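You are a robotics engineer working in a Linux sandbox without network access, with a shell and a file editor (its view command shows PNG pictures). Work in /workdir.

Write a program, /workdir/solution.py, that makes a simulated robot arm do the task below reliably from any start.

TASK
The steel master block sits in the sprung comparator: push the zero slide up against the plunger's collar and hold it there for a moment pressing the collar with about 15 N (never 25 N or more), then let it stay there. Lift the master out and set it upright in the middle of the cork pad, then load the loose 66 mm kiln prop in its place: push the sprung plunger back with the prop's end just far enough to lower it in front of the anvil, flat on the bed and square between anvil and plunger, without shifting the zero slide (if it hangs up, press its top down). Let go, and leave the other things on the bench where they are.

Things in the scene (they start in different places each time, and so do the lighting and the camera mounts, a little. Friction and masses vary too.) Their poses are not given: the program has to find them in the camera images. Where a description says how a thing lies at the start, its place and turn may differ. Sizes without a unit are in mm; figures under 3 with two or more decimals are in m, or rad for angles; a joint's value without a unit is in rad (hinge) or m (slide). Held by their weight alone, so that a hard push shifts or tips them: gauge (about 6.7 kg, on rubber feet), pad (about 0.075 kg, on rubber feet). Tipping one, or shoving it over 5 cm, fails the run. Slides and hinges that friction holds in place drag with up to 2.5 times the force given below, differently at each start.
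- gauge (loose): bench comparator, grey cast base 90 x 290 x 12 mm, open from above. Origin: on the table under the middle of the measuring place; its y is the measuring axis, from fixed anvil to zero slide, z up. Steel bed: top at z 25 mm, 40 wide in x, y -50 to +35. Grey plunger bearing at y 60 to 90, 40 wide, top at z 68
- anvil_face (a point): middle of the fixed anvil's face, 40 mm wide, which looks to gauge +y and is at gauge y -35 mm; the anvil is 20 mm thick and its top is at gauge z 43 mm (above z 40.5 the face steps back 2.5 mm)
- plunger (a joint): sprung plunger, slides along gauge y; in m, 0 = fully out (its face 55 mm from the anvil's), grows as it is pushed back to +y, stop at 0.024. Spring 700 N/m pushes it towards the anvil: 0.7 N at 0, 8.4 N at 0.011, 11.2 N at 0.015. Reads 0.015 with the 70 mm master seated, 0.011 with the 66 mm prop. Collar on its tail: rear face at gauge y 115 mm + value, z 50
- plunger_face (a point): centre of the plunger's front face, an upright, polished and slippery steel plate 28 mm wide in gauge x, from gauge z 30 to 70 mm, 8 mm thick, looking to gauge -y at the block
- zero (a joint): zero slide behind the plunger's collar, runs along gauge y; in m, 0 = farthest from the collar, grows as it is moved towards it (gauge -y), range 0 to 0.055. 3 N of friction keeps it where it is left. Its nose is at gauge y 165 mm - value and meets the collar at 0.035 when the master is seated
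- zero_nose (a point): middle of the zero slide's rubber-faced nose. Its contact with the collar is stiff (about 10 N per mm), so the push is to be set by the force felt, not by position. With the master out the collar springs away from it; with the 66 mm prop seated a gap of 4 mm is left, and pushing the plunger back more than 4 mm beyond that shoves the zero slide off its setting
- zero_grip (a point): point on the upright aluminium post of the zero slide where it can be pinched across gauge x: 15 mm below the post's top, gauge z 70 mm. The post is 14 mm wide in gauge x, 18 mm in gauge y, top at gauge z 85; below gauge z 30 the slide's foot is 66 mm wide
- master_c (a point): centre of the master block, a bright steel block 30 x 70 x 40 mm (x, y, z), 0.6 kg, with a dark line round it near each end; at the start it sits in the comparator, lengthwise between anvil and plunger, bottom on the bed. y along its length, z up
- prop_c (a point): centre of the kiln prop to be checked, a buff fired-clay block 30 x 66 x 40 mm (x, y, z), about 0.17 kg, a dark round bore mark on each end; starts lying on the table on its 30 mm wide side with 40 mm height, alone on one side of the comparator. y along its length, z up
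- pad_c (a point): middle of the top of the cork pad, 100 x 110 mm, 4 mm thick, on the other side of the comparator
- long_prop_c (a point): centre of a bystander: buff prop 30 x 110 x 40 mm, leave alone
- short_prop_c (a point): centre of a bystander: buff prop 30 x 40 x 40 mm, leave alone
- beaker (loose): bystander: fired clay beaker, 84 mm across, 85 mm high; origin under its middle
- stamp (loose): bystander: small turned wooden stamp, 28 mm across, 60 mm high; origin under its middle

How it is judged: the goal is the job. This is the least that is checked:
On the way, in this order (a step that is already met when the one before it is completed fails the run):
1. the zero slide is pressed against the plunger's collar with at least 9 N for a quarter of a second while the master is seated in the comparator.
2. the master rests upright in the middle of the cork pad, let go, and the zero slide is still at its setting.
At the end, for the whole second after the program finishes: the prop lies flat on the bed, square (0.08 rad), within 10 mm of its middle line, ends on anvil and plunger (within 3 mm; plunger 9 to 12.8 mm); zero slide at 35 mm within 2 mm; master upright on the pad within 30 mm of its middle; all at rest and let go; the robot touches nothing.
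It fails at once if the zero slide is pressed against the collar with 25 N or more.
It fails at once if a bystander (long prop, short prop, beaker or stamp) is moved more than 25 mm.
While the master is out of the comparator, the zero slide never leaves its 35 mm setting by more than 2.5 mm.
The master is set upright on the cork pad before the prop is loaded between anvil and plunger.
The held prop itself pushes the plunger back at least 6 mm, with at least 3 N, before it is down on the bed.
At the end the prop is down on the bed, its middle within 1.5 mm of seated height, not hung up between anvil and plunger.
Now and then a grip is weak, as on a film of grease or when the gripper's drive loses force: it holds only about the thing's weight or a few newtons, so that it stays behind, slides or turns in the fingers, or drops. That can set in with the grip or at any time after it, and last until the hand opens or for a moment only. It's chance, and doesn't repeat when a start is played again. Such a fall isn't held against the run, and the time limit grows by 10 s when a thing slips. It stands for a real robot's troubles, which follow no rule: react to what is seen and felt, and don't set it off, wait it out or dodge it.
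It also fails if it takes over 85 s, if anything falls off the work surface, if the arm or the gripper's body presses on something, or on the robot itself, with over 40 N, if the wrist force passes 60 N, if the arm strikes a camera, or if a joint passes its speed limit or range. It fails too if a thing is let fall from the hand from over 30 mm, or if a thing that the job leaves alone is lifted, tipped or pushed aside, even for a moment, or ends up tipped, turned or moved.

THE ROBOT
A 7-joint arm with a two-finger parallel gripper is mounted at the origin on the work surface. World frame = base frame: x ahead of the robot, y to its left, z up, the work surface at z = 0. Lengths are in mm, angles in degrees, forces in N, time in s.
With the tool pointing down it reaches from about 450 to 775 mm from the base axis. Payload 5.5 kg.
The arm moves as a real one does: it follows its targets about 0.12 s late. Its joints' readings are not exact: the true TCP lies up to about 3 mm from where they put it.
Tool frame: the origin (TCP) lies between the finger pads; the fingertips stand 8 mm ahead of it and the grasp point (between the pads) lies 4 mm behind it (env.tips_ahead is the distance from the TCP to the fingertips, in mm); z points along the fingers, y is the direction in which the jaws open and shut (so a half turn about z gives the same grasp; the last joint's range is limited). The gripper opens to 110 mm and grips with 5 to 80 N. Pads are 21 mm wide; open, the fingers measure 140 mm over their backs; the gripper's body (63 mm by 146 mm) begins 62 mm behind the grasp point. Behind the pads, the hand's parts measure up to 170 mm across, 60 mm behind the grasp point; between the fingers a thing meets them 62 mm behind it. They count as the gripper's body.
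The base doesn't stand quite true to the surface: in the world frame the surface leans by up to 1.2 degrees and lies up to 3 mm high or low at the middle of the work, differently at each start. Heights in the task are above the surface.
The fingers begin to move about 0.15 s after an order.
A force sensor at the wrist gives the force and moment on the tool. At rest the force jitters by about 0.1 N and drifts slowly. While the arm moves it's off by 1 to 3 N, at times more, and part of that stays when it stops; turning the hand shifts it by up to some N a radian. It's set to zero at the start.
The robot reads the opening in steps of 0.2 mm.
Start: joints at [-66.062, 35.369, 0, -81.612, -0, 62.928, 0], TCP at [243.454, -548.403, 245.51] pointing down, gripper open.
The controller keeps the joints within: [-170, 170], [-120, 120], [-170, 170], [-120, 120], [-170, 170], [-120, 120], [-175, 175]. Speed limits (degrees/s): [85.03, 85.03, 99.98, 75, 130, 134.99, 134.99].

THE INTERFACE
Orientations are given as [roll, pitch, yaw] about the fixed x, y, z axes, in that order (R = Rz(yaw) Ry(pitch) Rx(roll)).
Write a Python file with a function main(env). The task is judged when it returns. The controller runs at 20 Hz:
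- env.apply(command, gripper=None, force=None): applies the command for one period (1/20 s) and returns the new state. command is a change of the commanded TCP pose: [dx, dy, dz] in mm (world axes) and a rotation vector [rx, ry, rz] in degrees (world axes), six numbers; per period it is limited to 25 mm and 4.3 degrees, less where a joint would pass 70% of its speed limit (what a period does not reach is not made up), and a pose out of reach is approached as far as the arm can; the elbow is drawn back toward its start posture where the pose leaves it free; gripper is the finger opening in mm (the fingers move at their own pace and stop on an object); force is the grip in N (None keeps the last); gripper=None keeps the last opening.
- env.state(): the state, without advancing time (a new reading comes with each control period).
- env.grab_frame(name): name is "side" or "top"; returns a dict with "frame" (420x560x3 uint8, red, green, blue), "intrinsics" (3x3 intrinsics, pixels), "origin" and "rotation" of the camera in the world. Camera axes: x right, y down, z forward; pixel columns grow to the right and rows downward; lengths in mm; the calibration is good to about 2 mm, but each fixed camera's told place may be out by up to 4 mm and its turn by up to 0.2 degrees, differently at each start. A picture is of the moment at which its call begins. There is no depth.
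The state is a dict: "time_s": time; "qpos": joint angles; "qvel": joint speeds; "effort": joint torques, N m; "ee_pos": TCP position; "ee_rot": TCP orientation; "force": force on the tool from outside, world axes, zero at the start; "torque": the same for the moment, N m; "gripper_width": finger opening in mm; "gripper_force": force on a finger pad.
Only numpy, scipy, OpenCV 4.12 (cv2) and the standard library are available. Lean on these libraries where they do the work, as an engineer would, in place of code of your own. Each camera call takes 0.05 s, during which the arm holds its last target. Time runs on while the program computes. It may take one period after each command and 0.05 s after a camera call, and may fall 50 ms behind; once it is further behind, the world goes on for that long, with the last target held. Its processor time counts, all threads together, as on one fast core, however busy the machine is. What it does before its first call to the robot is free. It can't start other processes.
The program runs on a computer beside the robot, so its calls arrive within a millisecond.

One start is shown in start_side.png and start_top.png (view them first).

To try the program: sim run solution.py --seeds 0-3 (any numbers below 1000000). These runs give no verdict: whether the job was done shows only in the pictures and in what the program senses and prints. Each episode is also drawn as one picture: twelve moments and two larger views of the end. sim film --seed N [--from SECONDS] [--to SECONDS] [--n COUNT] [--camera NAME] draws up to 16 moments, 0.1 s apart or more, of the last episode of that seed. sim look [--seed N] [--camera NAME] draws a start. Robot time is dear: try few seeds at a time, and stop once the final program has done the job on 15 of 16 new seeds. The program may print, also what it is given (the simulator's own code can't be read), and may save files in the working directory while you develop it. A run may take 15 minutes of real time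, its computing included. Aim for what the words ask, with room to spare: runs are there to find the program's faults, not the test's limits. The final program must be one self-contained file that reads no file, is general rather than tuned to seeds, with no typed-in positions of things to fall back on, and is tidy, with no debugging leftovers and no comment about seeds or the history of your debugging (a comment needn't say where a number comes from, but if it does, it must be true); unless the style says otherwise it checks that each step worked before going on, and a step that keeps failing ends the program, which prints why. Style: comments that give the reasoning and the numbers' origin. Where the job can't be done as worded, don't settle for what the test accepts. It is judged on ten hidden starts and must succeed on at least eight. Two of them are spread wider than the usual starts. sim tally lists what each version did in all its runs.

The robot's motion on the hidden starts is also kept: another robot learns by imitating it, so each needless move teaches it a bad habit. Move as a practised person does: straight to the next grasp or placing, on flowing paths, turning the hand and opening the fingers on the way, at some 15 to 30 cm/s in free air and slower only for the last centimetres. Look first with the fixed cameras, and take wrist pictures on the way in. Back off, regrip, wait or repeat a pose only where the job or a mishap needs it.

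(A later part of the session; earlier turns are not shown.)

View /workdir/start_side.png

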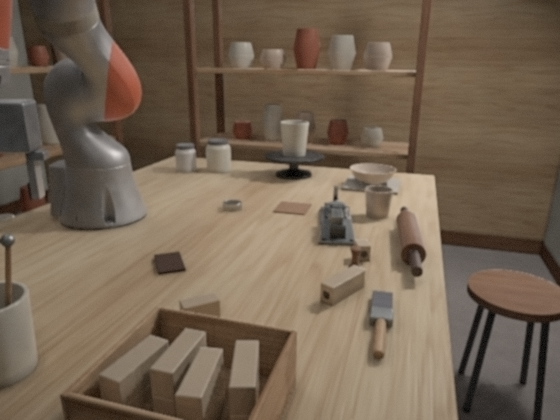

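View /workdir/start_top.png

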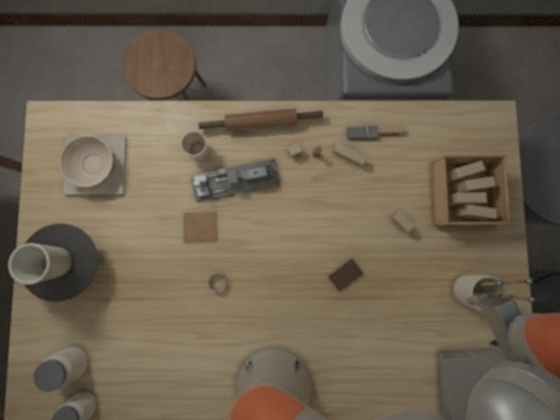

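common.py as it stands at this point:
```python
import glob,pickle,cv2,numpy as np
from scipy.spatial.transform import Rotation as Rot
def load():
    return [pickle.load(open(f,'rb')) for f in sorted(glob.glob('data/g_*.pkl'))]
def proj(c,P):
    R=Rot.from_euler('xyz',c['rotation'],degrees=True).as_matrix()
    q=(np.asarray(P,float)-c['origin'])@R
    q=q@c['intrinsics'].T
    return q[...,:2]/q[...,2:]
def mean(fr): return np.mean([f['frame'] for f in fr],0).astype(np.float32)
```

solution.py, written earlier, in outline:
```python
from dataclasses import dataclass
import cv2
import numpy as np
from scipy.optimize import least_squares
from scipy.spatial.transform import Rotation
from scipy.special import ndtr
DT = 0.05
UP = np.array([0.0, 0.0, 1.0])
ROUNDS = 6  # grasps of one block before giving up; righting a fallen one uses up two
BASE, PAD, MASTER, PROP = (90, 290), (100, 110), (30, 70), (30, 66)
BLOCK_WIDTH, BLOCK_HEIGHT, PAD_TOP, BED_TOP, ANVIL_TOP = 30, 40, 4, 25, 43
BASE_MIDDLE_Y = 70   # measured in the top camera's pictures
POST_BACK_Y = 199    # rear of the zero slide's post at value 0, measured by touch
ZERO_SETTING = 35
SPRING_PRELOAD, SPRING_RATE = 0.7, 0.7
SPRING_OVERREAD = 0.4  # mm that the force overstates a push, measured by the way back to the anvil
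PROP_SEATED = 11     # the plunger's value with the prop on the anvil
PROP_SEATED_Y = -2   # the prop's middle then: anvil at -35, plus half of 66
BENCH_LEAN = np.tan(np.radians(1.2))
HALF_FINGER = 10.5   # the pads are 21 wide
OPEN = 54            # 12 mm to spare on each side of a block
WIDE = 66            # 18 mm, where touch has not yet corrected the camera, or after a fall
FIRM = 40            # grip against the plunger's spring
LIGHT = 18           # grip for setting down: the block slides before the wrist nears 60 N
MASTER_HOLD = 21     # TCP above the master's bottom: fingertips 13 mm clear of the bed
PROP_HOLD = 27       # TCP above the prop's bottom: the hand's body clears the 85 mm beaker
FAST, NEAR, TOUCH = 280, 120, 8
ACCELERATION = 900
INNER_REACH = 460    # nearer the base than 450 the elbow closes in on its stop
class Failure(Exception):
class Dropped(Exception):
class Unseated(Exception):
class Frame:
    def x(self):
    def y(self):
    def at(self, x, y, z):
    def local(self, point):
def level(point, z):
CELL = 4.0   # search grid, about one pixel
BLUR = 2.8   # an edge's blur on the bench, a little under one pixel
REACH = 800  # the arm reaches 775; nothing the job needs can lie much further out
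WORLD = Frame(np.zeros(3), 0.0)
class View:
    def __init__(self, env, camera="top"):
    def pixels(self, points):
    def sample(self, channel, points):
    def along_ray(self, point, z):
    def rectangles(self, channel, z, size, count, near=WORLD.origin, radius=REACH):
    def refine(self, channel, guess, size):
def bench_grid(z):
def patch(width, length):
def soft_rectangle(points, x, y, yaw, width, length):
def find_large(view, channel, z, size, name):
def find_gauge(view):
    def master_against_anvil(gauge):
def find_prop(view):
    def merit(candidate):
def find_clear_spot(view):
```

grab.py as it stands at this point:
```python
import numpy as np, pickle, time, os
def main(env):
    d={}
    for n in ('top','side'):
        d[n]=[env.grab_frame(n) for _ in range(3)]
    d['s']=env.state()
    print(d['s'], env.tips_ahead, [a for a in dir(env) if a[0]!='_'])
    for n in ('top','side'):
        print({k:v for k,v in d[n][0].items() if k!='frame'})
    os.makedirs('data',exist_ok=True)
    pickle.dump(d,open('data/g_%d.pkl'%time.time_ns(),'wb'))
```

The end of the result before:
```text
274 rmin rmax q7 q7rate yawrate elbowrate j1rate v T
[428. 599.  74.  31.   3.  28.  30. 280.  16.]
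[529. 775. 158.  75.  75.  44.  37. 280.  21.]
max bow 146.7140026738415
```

```bash
cd /workdir; (sim run solution.py --seeds 1015; sim run solution.py --seeds 2000-2015) > out.txt; grep -v -e printed -e drawn out.txt | sed 's/peaks.*limit)://; s/, 0\..* computed//' | tr -d '\n' | sed 's/seed/\nseed/g'; echo; python3 - <<'E'
import cv2,numpy as np,re
F=dict((int(a),b) for a,b in re.findall(r'seed (\d+) drawn, picture: (\S+)',open('out.txt').read()))
for k in range(2):
    T=[]
    for s in range(2000+8*k,2008+8*k):
        im=cv2.imread(F[s]);a=im[675+110:675+320,110:500];b=im[675+160:675+370,740:1080]
        t=cv2.resize(np.hstack([a,b]),None,fx=1.35,fy=1.35,interpolation=cv2.INTER_CUBIC);cv2.putText(t,str(s),(5,20),0,.7,(0,255,255),2);T.append(t)
    cv2.imwrite(f'pics/end{k}.png',cv2.convertScaleAbs(np.vstack([np.hstack(T[i*2:i*2+2]) for i in range(4)]),alpha=1.2))
E
```

View /workdir/pics/end0.png

View /workdir/pics/end1.png

```text

seed 1015: ran (28.33 s)   {'wrist_N': 24.1, 'joint_speed': 0.53}    done: comparator zeroed, master on the pad, prop seated1 run
seed 2000: ran (28.1 s)   {'wrist_N': 22.74, 'joint_speed': 0.5}    done: comparator zeroed, master on the pad, prop seated
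seed 2001: ran (31.51 s)   {'wrist_N': 21.26, 'joint_speed': 0.51}    the master slipped from the fingers    done: comparator zeroed, master on the pad, prop seated
seed 2002: ran (29.62 s)   {'wrist_N': 21.34, 'joint_speed': 0.55}    done: comparator zeroed, master on the pad, prop seated
seed 2003: ran (28.22 s)   {'wrist_N': 28.67, 'joint_speed': 0.4}    done: comparator zeroed, master on the pad, prop seated
seed 2004: ran (28.48 s)   {'wrist_N': 21.38, 'joint_speed': 0.49}    done: comparator zeroed, master on the pad, prop seated
seed 2005: ran (28.59 s)   {'wrist_N': 19.57, 'joint_speed': 0.48}    done: comparator zeroed, master on the pad, prop seated
seed 2006: ran (1.69 s)   {'wrist_N': 0.04, 'joint_speed': 0.0}    stopped: the 66 mm prop is not to be seen
seed 2007: ran (29.6 s)   {'wrist_N': 19.11, 'joint_speed': 0.5}    done: comparator zeroed, master on the pad, prop seated
seed 2008: ran (27.82 s)   {'wrist_N': 25.88, 'joint_speed': 0.59}    done: comparator zeroed, master on the pad, prop seated
seed 2009: ran (28.59 s)   {'wrist_N': 22.48, 'joint_speed': 0.42}    done: comparator zeroed, master on the pad, prop seated
seed 2010: ran (28.51 s)   {'wrist_N': 21.37, 'joint_speed': 0.58}    done: comparator zeroed, master on the pad, prop seated
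seed 2011: ran (27.98 s)   {'wrist_N': 23.18, 'joint_speed': 0.58}    done: comparator zeroed, master on the pad, prop seated
seed 2012: ran (28.95 s)   {'wrist_N': 26.7, 'joint_speed': 0.49}    done: comparator zeroed, master on the pad, prop seated
seed 2013: ran (32.01 s)   {'wrist_N': 22.2, 'joint_speed': 0.49}    the prop did not seat cleanly; pressing its top down    done: comparator zeroed, master on the pad, prop seated
seed 2014: ran (26.49 s)   {'wrist_N': 30.63, 'joint_speed': 0.58}    done: comparator zeroed, master on the pad, prop seated
seed 2015: ran (26.59 s)   {'wrist_N': 25.41, 'joint_speed': 0.58}    done: comparator zeroed, master on the pad, prop seated16 run
Traceback (most recent call last):
  File "<stdin>", line 6, in <module>
KeyError: 2006
```

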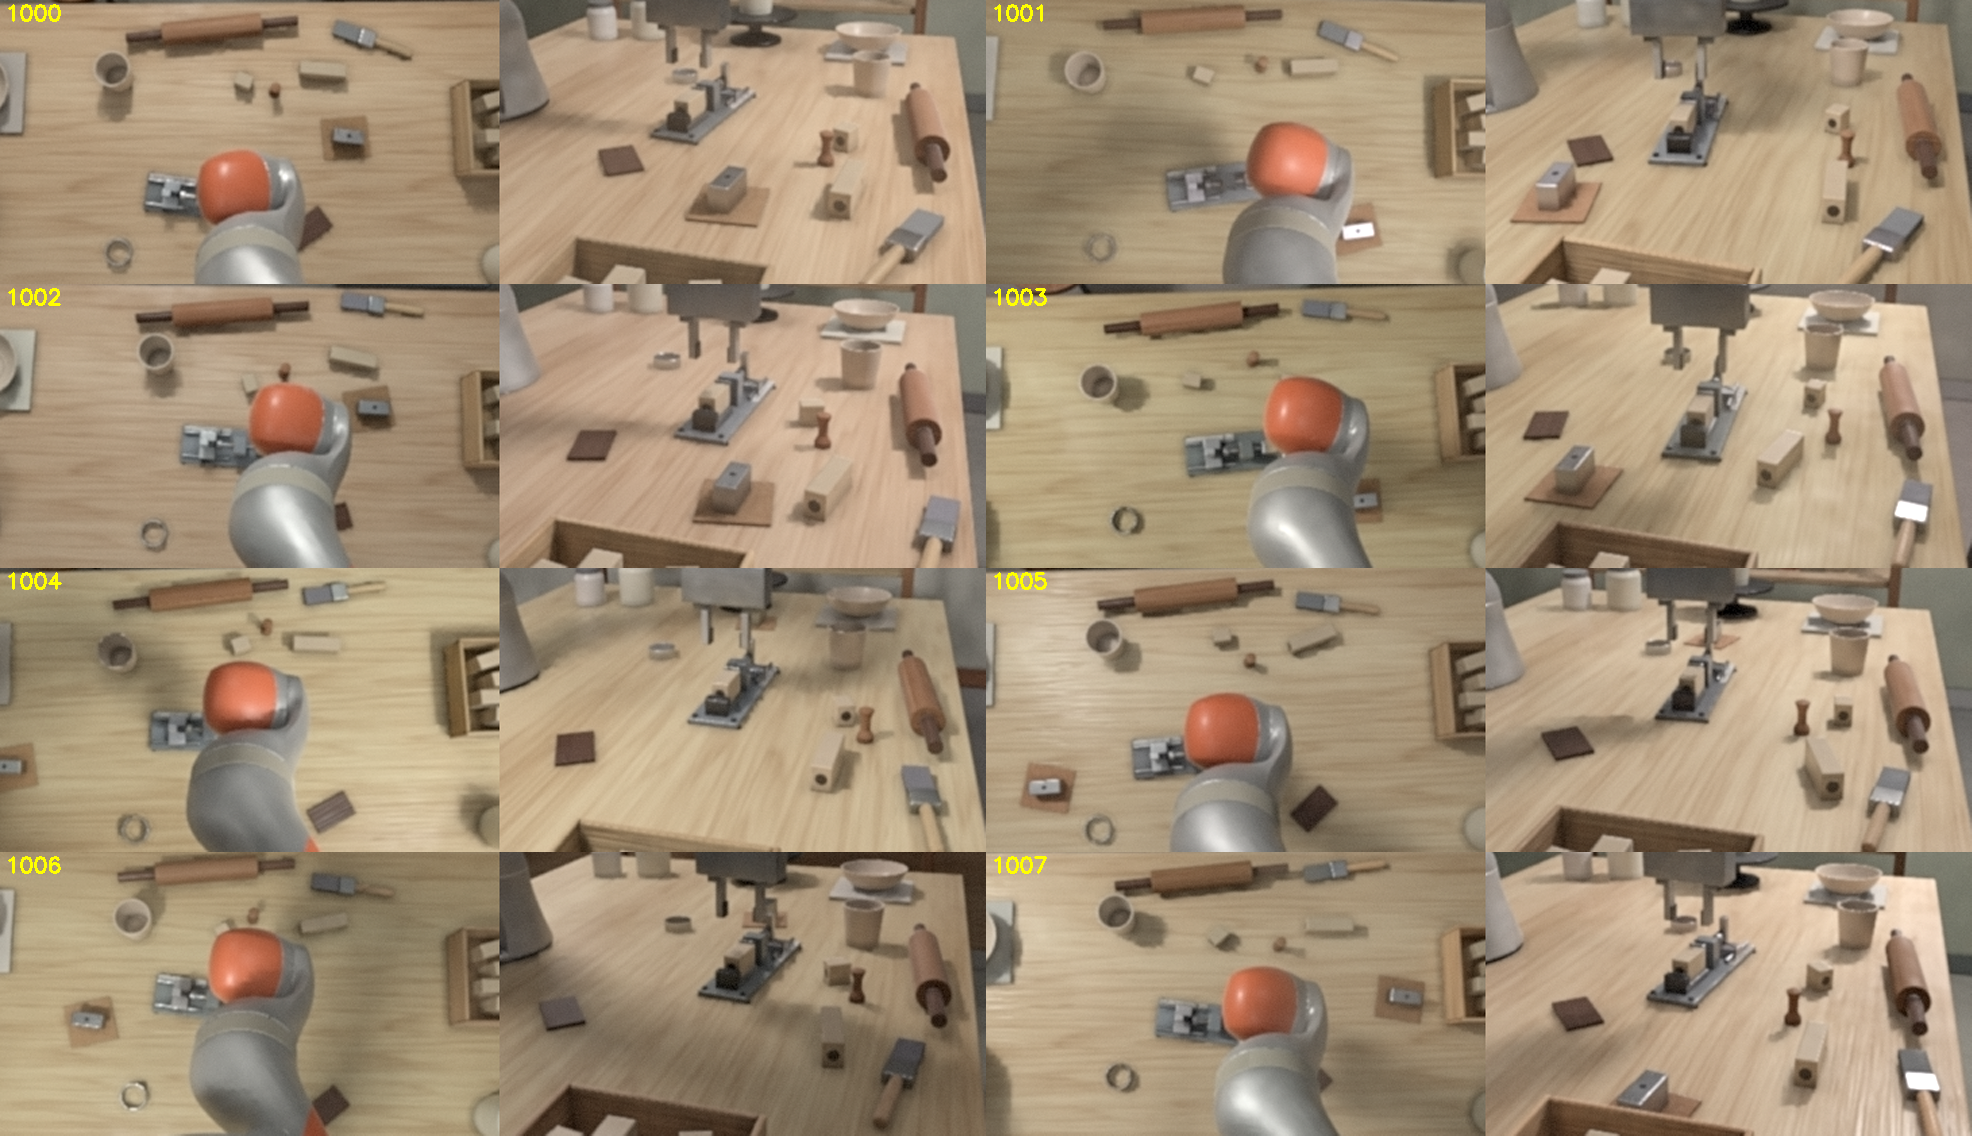

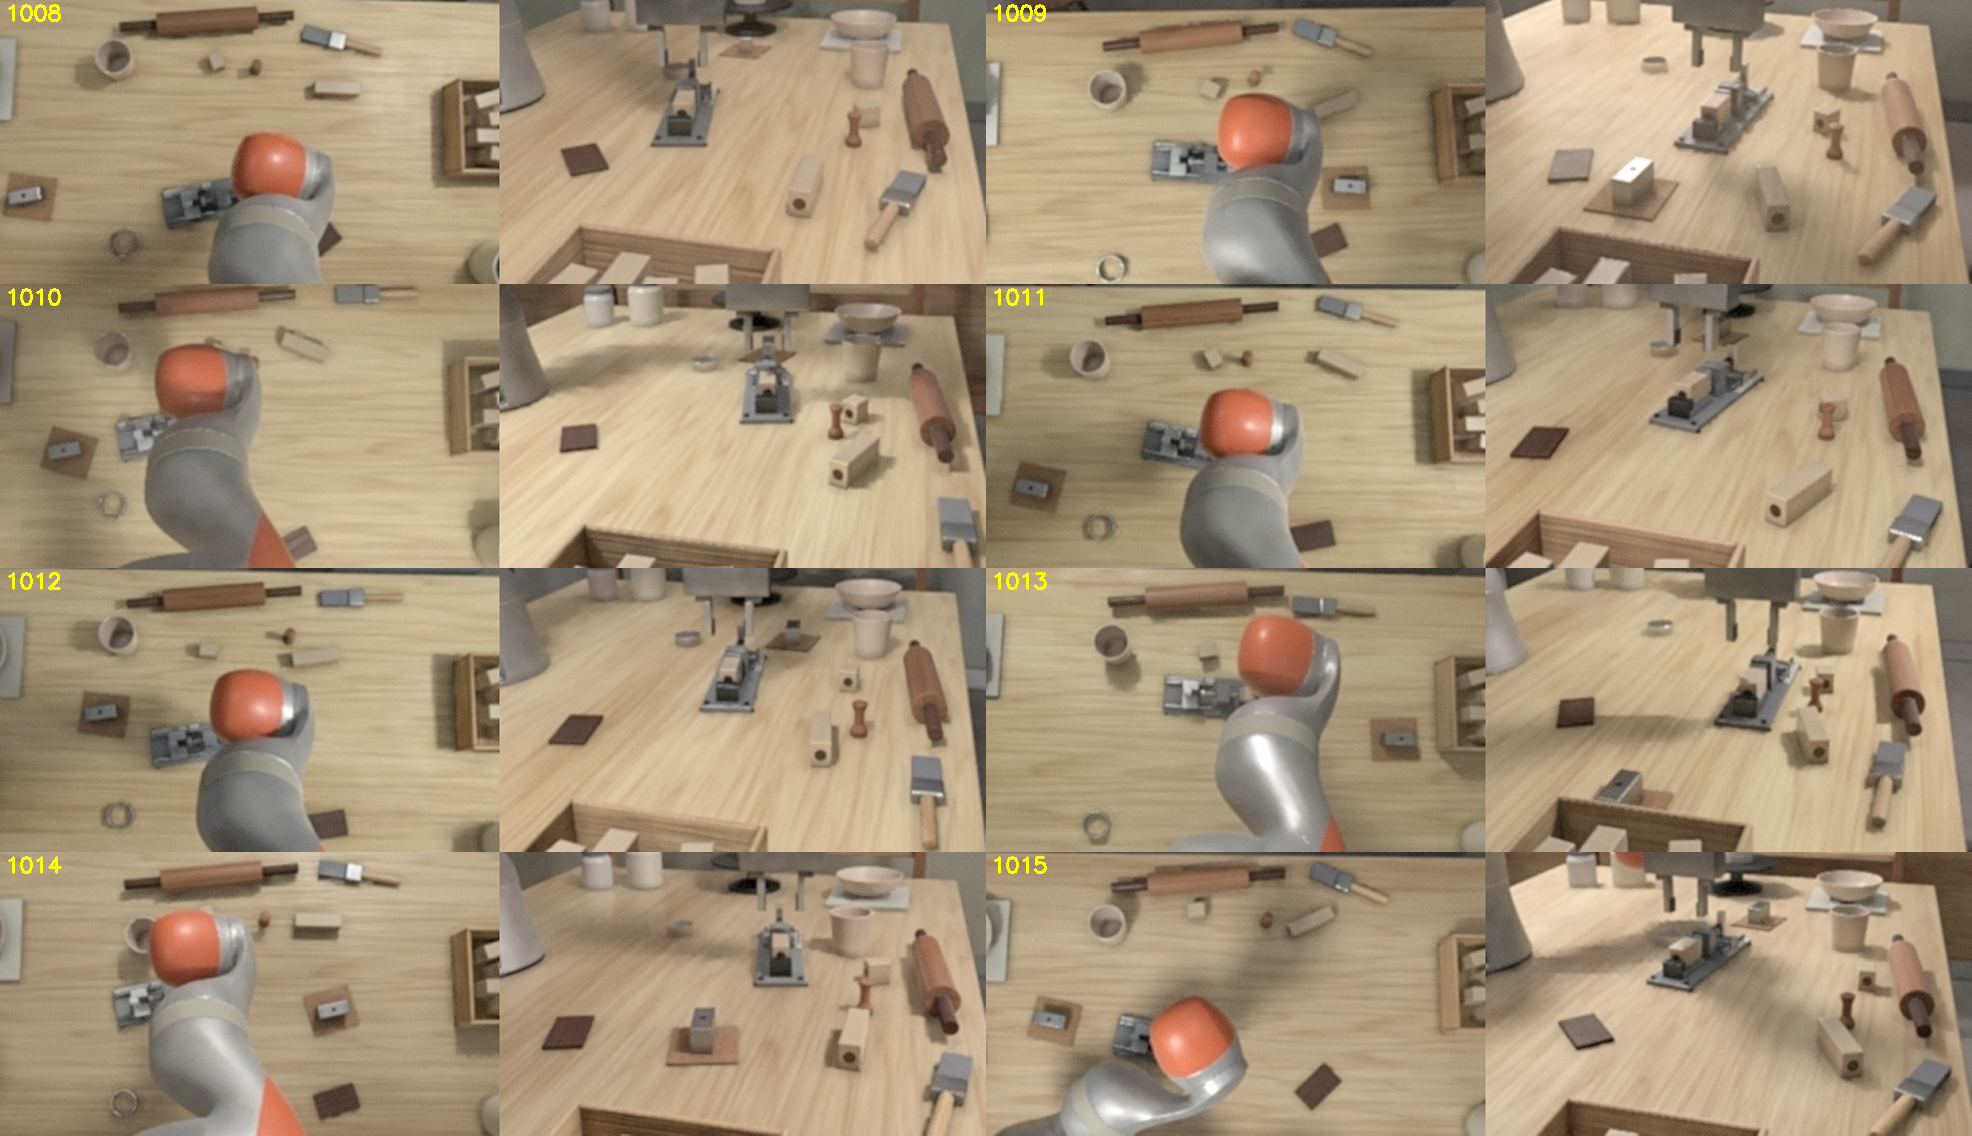

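```bash
cd /workdir; cat > grab2.py <<'E'
import pickle,time
def main(env):
    pickle.dump({'top':[env.grab_frame('top') for _ in range(3)]},open('data/g_%d.pkl'%time.time_ns(),'wb'))
E
sim run grab2.py --seeds 2006 | head -1; sim run grab2.py --seeds 3000-3059 | tail -1
cat > t8.py <<'E'
from common import *
from solution import *
np.set_printoptions(precision=2,suppress=True,linewidth=200)
class E:
    def __init__(s,d): s.f=list(d['top'])
    def grab_frame(s,n): return s.f.pop()
T=[]
for k,d in enumerate(load()):
    v=View(E(d));g=find_gauge(v);pad=find_large(v,v.red,4,PAD,'pad');C=[]
    for m,f,sz,c in v.rectangles(v.blue,40,PROP,8):
        u=v.sample(v.light,f.at(*patch(18,54),0)).std();C.append((m-3*u-.015*abs(sz-PROP).sum() if .04<c<.2 else -1,m,u,c,*sz,*f.origin[:2]))
    C.sort(reverse=True);C=np.array(C)
    if C[0,0]<.62 or C[1,0]>.42 or abs(np.angle(np.exp(1j*g.yaw)))>.5:
        print(k,g.origin.round(),round(np.degrees(g.yaw)),pad.origin.round());print(C[:3 if k!=20 else 8])
        im=d['top'][0]['frame'];b=np.dstack([np.clip((v.blue-np.median(v.blue))*600+100,0,255).astype(np.uint8)]*3)
        T.append(np.hstack([im[100:320,60:500],b[100:320,60:500]]));cv2.putText(T[-1],str(k),(5,20),0,.7,(255,255,0),2)
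if len(T)%2:T.append(T[0]*0)
cv2.imwrite('pics/hard.png',np.vstack([np.hstack(T[i:i+2]) for i in range(0,len(T),2)])[...,::-1])
E
python3 t8.py
```

View /workdir/pics/hard.png

```text
seed 2006: ran (1.45 s)
60 run
20 [600.  29.   0.] 356 [ 444. -364.    4.]
[[    0.43     0.62     0.01     0.07    30.91    76.51   497.84   251.26]
 [    0.1      0.76     0.09     0.18    29.33    41.04   273.47  -681.16]
 [   -0.21     0.6      0.21     0.07    42.34    65.5    753.05   203.31]
 [   -0.53     0.61     0.2      0.16    56.42    75.69   606.49   201.18]
 [   -1.       0.59     0.02     0.02    31.86    91.2    436.87   451.23]
 [   -1.       0.56     0.02     0.03    26.39   102.1    265.45   117.38]
 [  -28.57     0.58     0.02     0.07    29.94  2004.15  1059.02 -1104.61]
 [  -39.61     0.56     0.1      0.19    47.18  2707.06   632.39  1309.62]]
22 [550. -37.   0.] 5 [ 444. -292.    4.]
[[   0.64    0.7     0.01    0.14   29.64   65.06  462.39  376.13]
 [   0.44    0.72    0.01    0.11   31.94   81.43  719.5  -284.75]
 [   0.04    0.71    0.1     0.11   29.93   42.09  734.93  -15.77]]
26 [554.  52.   0.] 5 [ 512. -400.    4.]
[[   0.41    0.6     0.01    0.05   36.19   62.26  650.79  236.81]
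 [  -0.6     0.59    0.2     0.14   38.95   96.2   282.57 -651.66]
 [  -1.      0.65    0.01    0.02   34.86  101.19  653.49  137.6 ]]
27 [ 423. -171.    0.] 356 [ 428. -356.    4.]
[[  0.82   0.91   0.01   0.11  31.75  67.99 506.08 415.19]
 [  0.51   0.77   0.06   0.1   31.07  70.3  728.78 267.6 ]
 [  0.17   0.6    0.1    0.04  34.2   70.39 350.93 207.93]]
28 [608. 120.   0.] 2 [518. 458.   4.]
[[   0.9     0.93    0.01    0.12   30.01   66.01  572.32 -377.47]
 [   0.48    0.71    0.07    0.08   31.25   66.68  752.    254.95]
 [  -0.04    0.61    0.08    0.06   27.31   41.05  739.79   23.63]]
29 [612.  31.   0.] 348 [530. 386.   4.]
[[    0.55     0.66     0.01     0.06    26.3     64.16   445.06  -256.76]
 [   -0.43     0.57     0.12     0.08    38.43    31.85   742.88    59.33]
 [   -1.       0.68     0.       0.22    34.43  1609.92  -199.81 -1299.46]]
31 [639.  -2.   0.] 1 [587. 351.   4.]
[[   0.39    0.73    0.01    0.11   32.08   85.71  758.32 -213.14]
 [   0.31    0.74    0.04    0.07   40.17   76.5   342.18 -209.35]
 [   0.31    0.62    0.02    0.09   34.52   78.74  655.93 -258.85]]
33 [ 449. -132.    0.] 352 [368. 317.   4.]
[[    0.53     0.79     0.06     0.08    28.2     68.87   732.7    250.19]
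 [   -1.       0.65     0.       0.2     33.05  7321.59 -1790.78 -3662.81]
 [   -1.       0.63     0.01     0.02    38.91   103.47   650.09   -64.63]]
34 [ 509. -132.    0.] 357 [ 466. -394.    4.]
[[   0.59    0.63    0.01    0.09   30.58   65.44  436.06  414.57]
 [   0.23    0.6     0.01    0.07   29.73   89.33  730.29 -242.53]
 [  -0.41    0.6     0.27    0.11   27.91   77.59  279.19 -657.79]]
47 [469. -18.   0.] 351 [ 427. -229.    4.]
[[   0.56    0.6     0.01    0.08   31.32   65.61  371.    245.27]
 [   0.37    0.66    0.01    0.07   27.93   81.58  723.58 -251.81]
 [   0.12    0.69    0.13    0.1    21.22   63.49  751.93  230.54]]
51 [552.  -3.   0.] 8 [ 556. -283.    4.]
[[   0.57    0.66    0.01    0.07   27.94   63.52  387.88  229.5 ]
 [   0.34    0.73    0.08    0.09   23.81   63.37  741.95  287.19]
 [   0.11    0.58    0.1     0.11   39.11   68.2   272.58 -657.45]]
55 [ 645. -163.    0.] 356 [ 593. -322.    4.]
[[  0.58   0.65   0.01   0.11  30.56  68.81 458.75 322.03]
 [ -0.12   0.56   0.17   0.09  21.6   68.58 778.16 197.57]
 [ -0.47   0.57   0.2    0.11  35.09  40.94 763.02  37.79]]
62 [467.  18.   0.] 353 [ 398. -255.    4.]
[[  0.67   0.76   0.01   0.08  32.37  67.4  384.5  252.41]
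 [  0.52   0.75   0.06   0.1   29.71  69.09 747.02 272.86]
 [  0.05   0.56   0.07   0.07  30.75  46.54 717.82  30.02]]
66 [643. -27.   0.] 350 [505. 259.   4.]
[[   0.53    0.65    0.01    0.08   28.08   62.26  473.67 -392.69]
 [   0.17    0.6     0.01    0.09   30.95   91.04  767.18 -224.38]
 [  -0.33    0.61    0.17    0.11   33.3    40.95  789.84   14.31]]
67 [579.  40.   0.] 3 [565. 351.   4.]
[[   0.77    0.84    0.02    0.1    29.76   65.69  475.65 -396.33]
 [   0.44    0.82    0.04    0.1    39.47   74.97  360.11 -213.42]
 [   0.42    0.66    0.01    0.09   29.93   80.33  709.83 -250.72]]
71 [ 516. -115.    0.] 10 [445. 369.   4.]
[[   0.19    0.59    0.09    0.09   24.76   69.07  760.92  289.05]
 [  -0.03    0.58    0.01    0.09   45.91   88.01  432.39 -375.61]
 [  -0.03    0.62    0.08    0.06   34.07   42.08  719.47   44.81]]
74 [473.  37.   0.] 350 [523. 369.   4.]
[[   0.74    0.84    0.03    0.13   30.71   65.91  398.29 -295.24]
 [   0.44    0.61    0.02    0.05   28.04   71.36  258.86 -166.7 ]
 [   0.33    0.72    0.01    0.11   32.5    88.11  740.07 -216.03]]
78 [677.  39.   0.] 10 [465. 358.   4.]
[[   0.82    0.92    0.02    0.12   29.48   67.92  567.23 -421.38]
 [   0.48    0.7     0.01    0.11   31.91   77.03  735.45 -282.79]
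 [   0.21    0.76    0.01    0.13   34.72   96.89  739.68 -260.9 ]]
```

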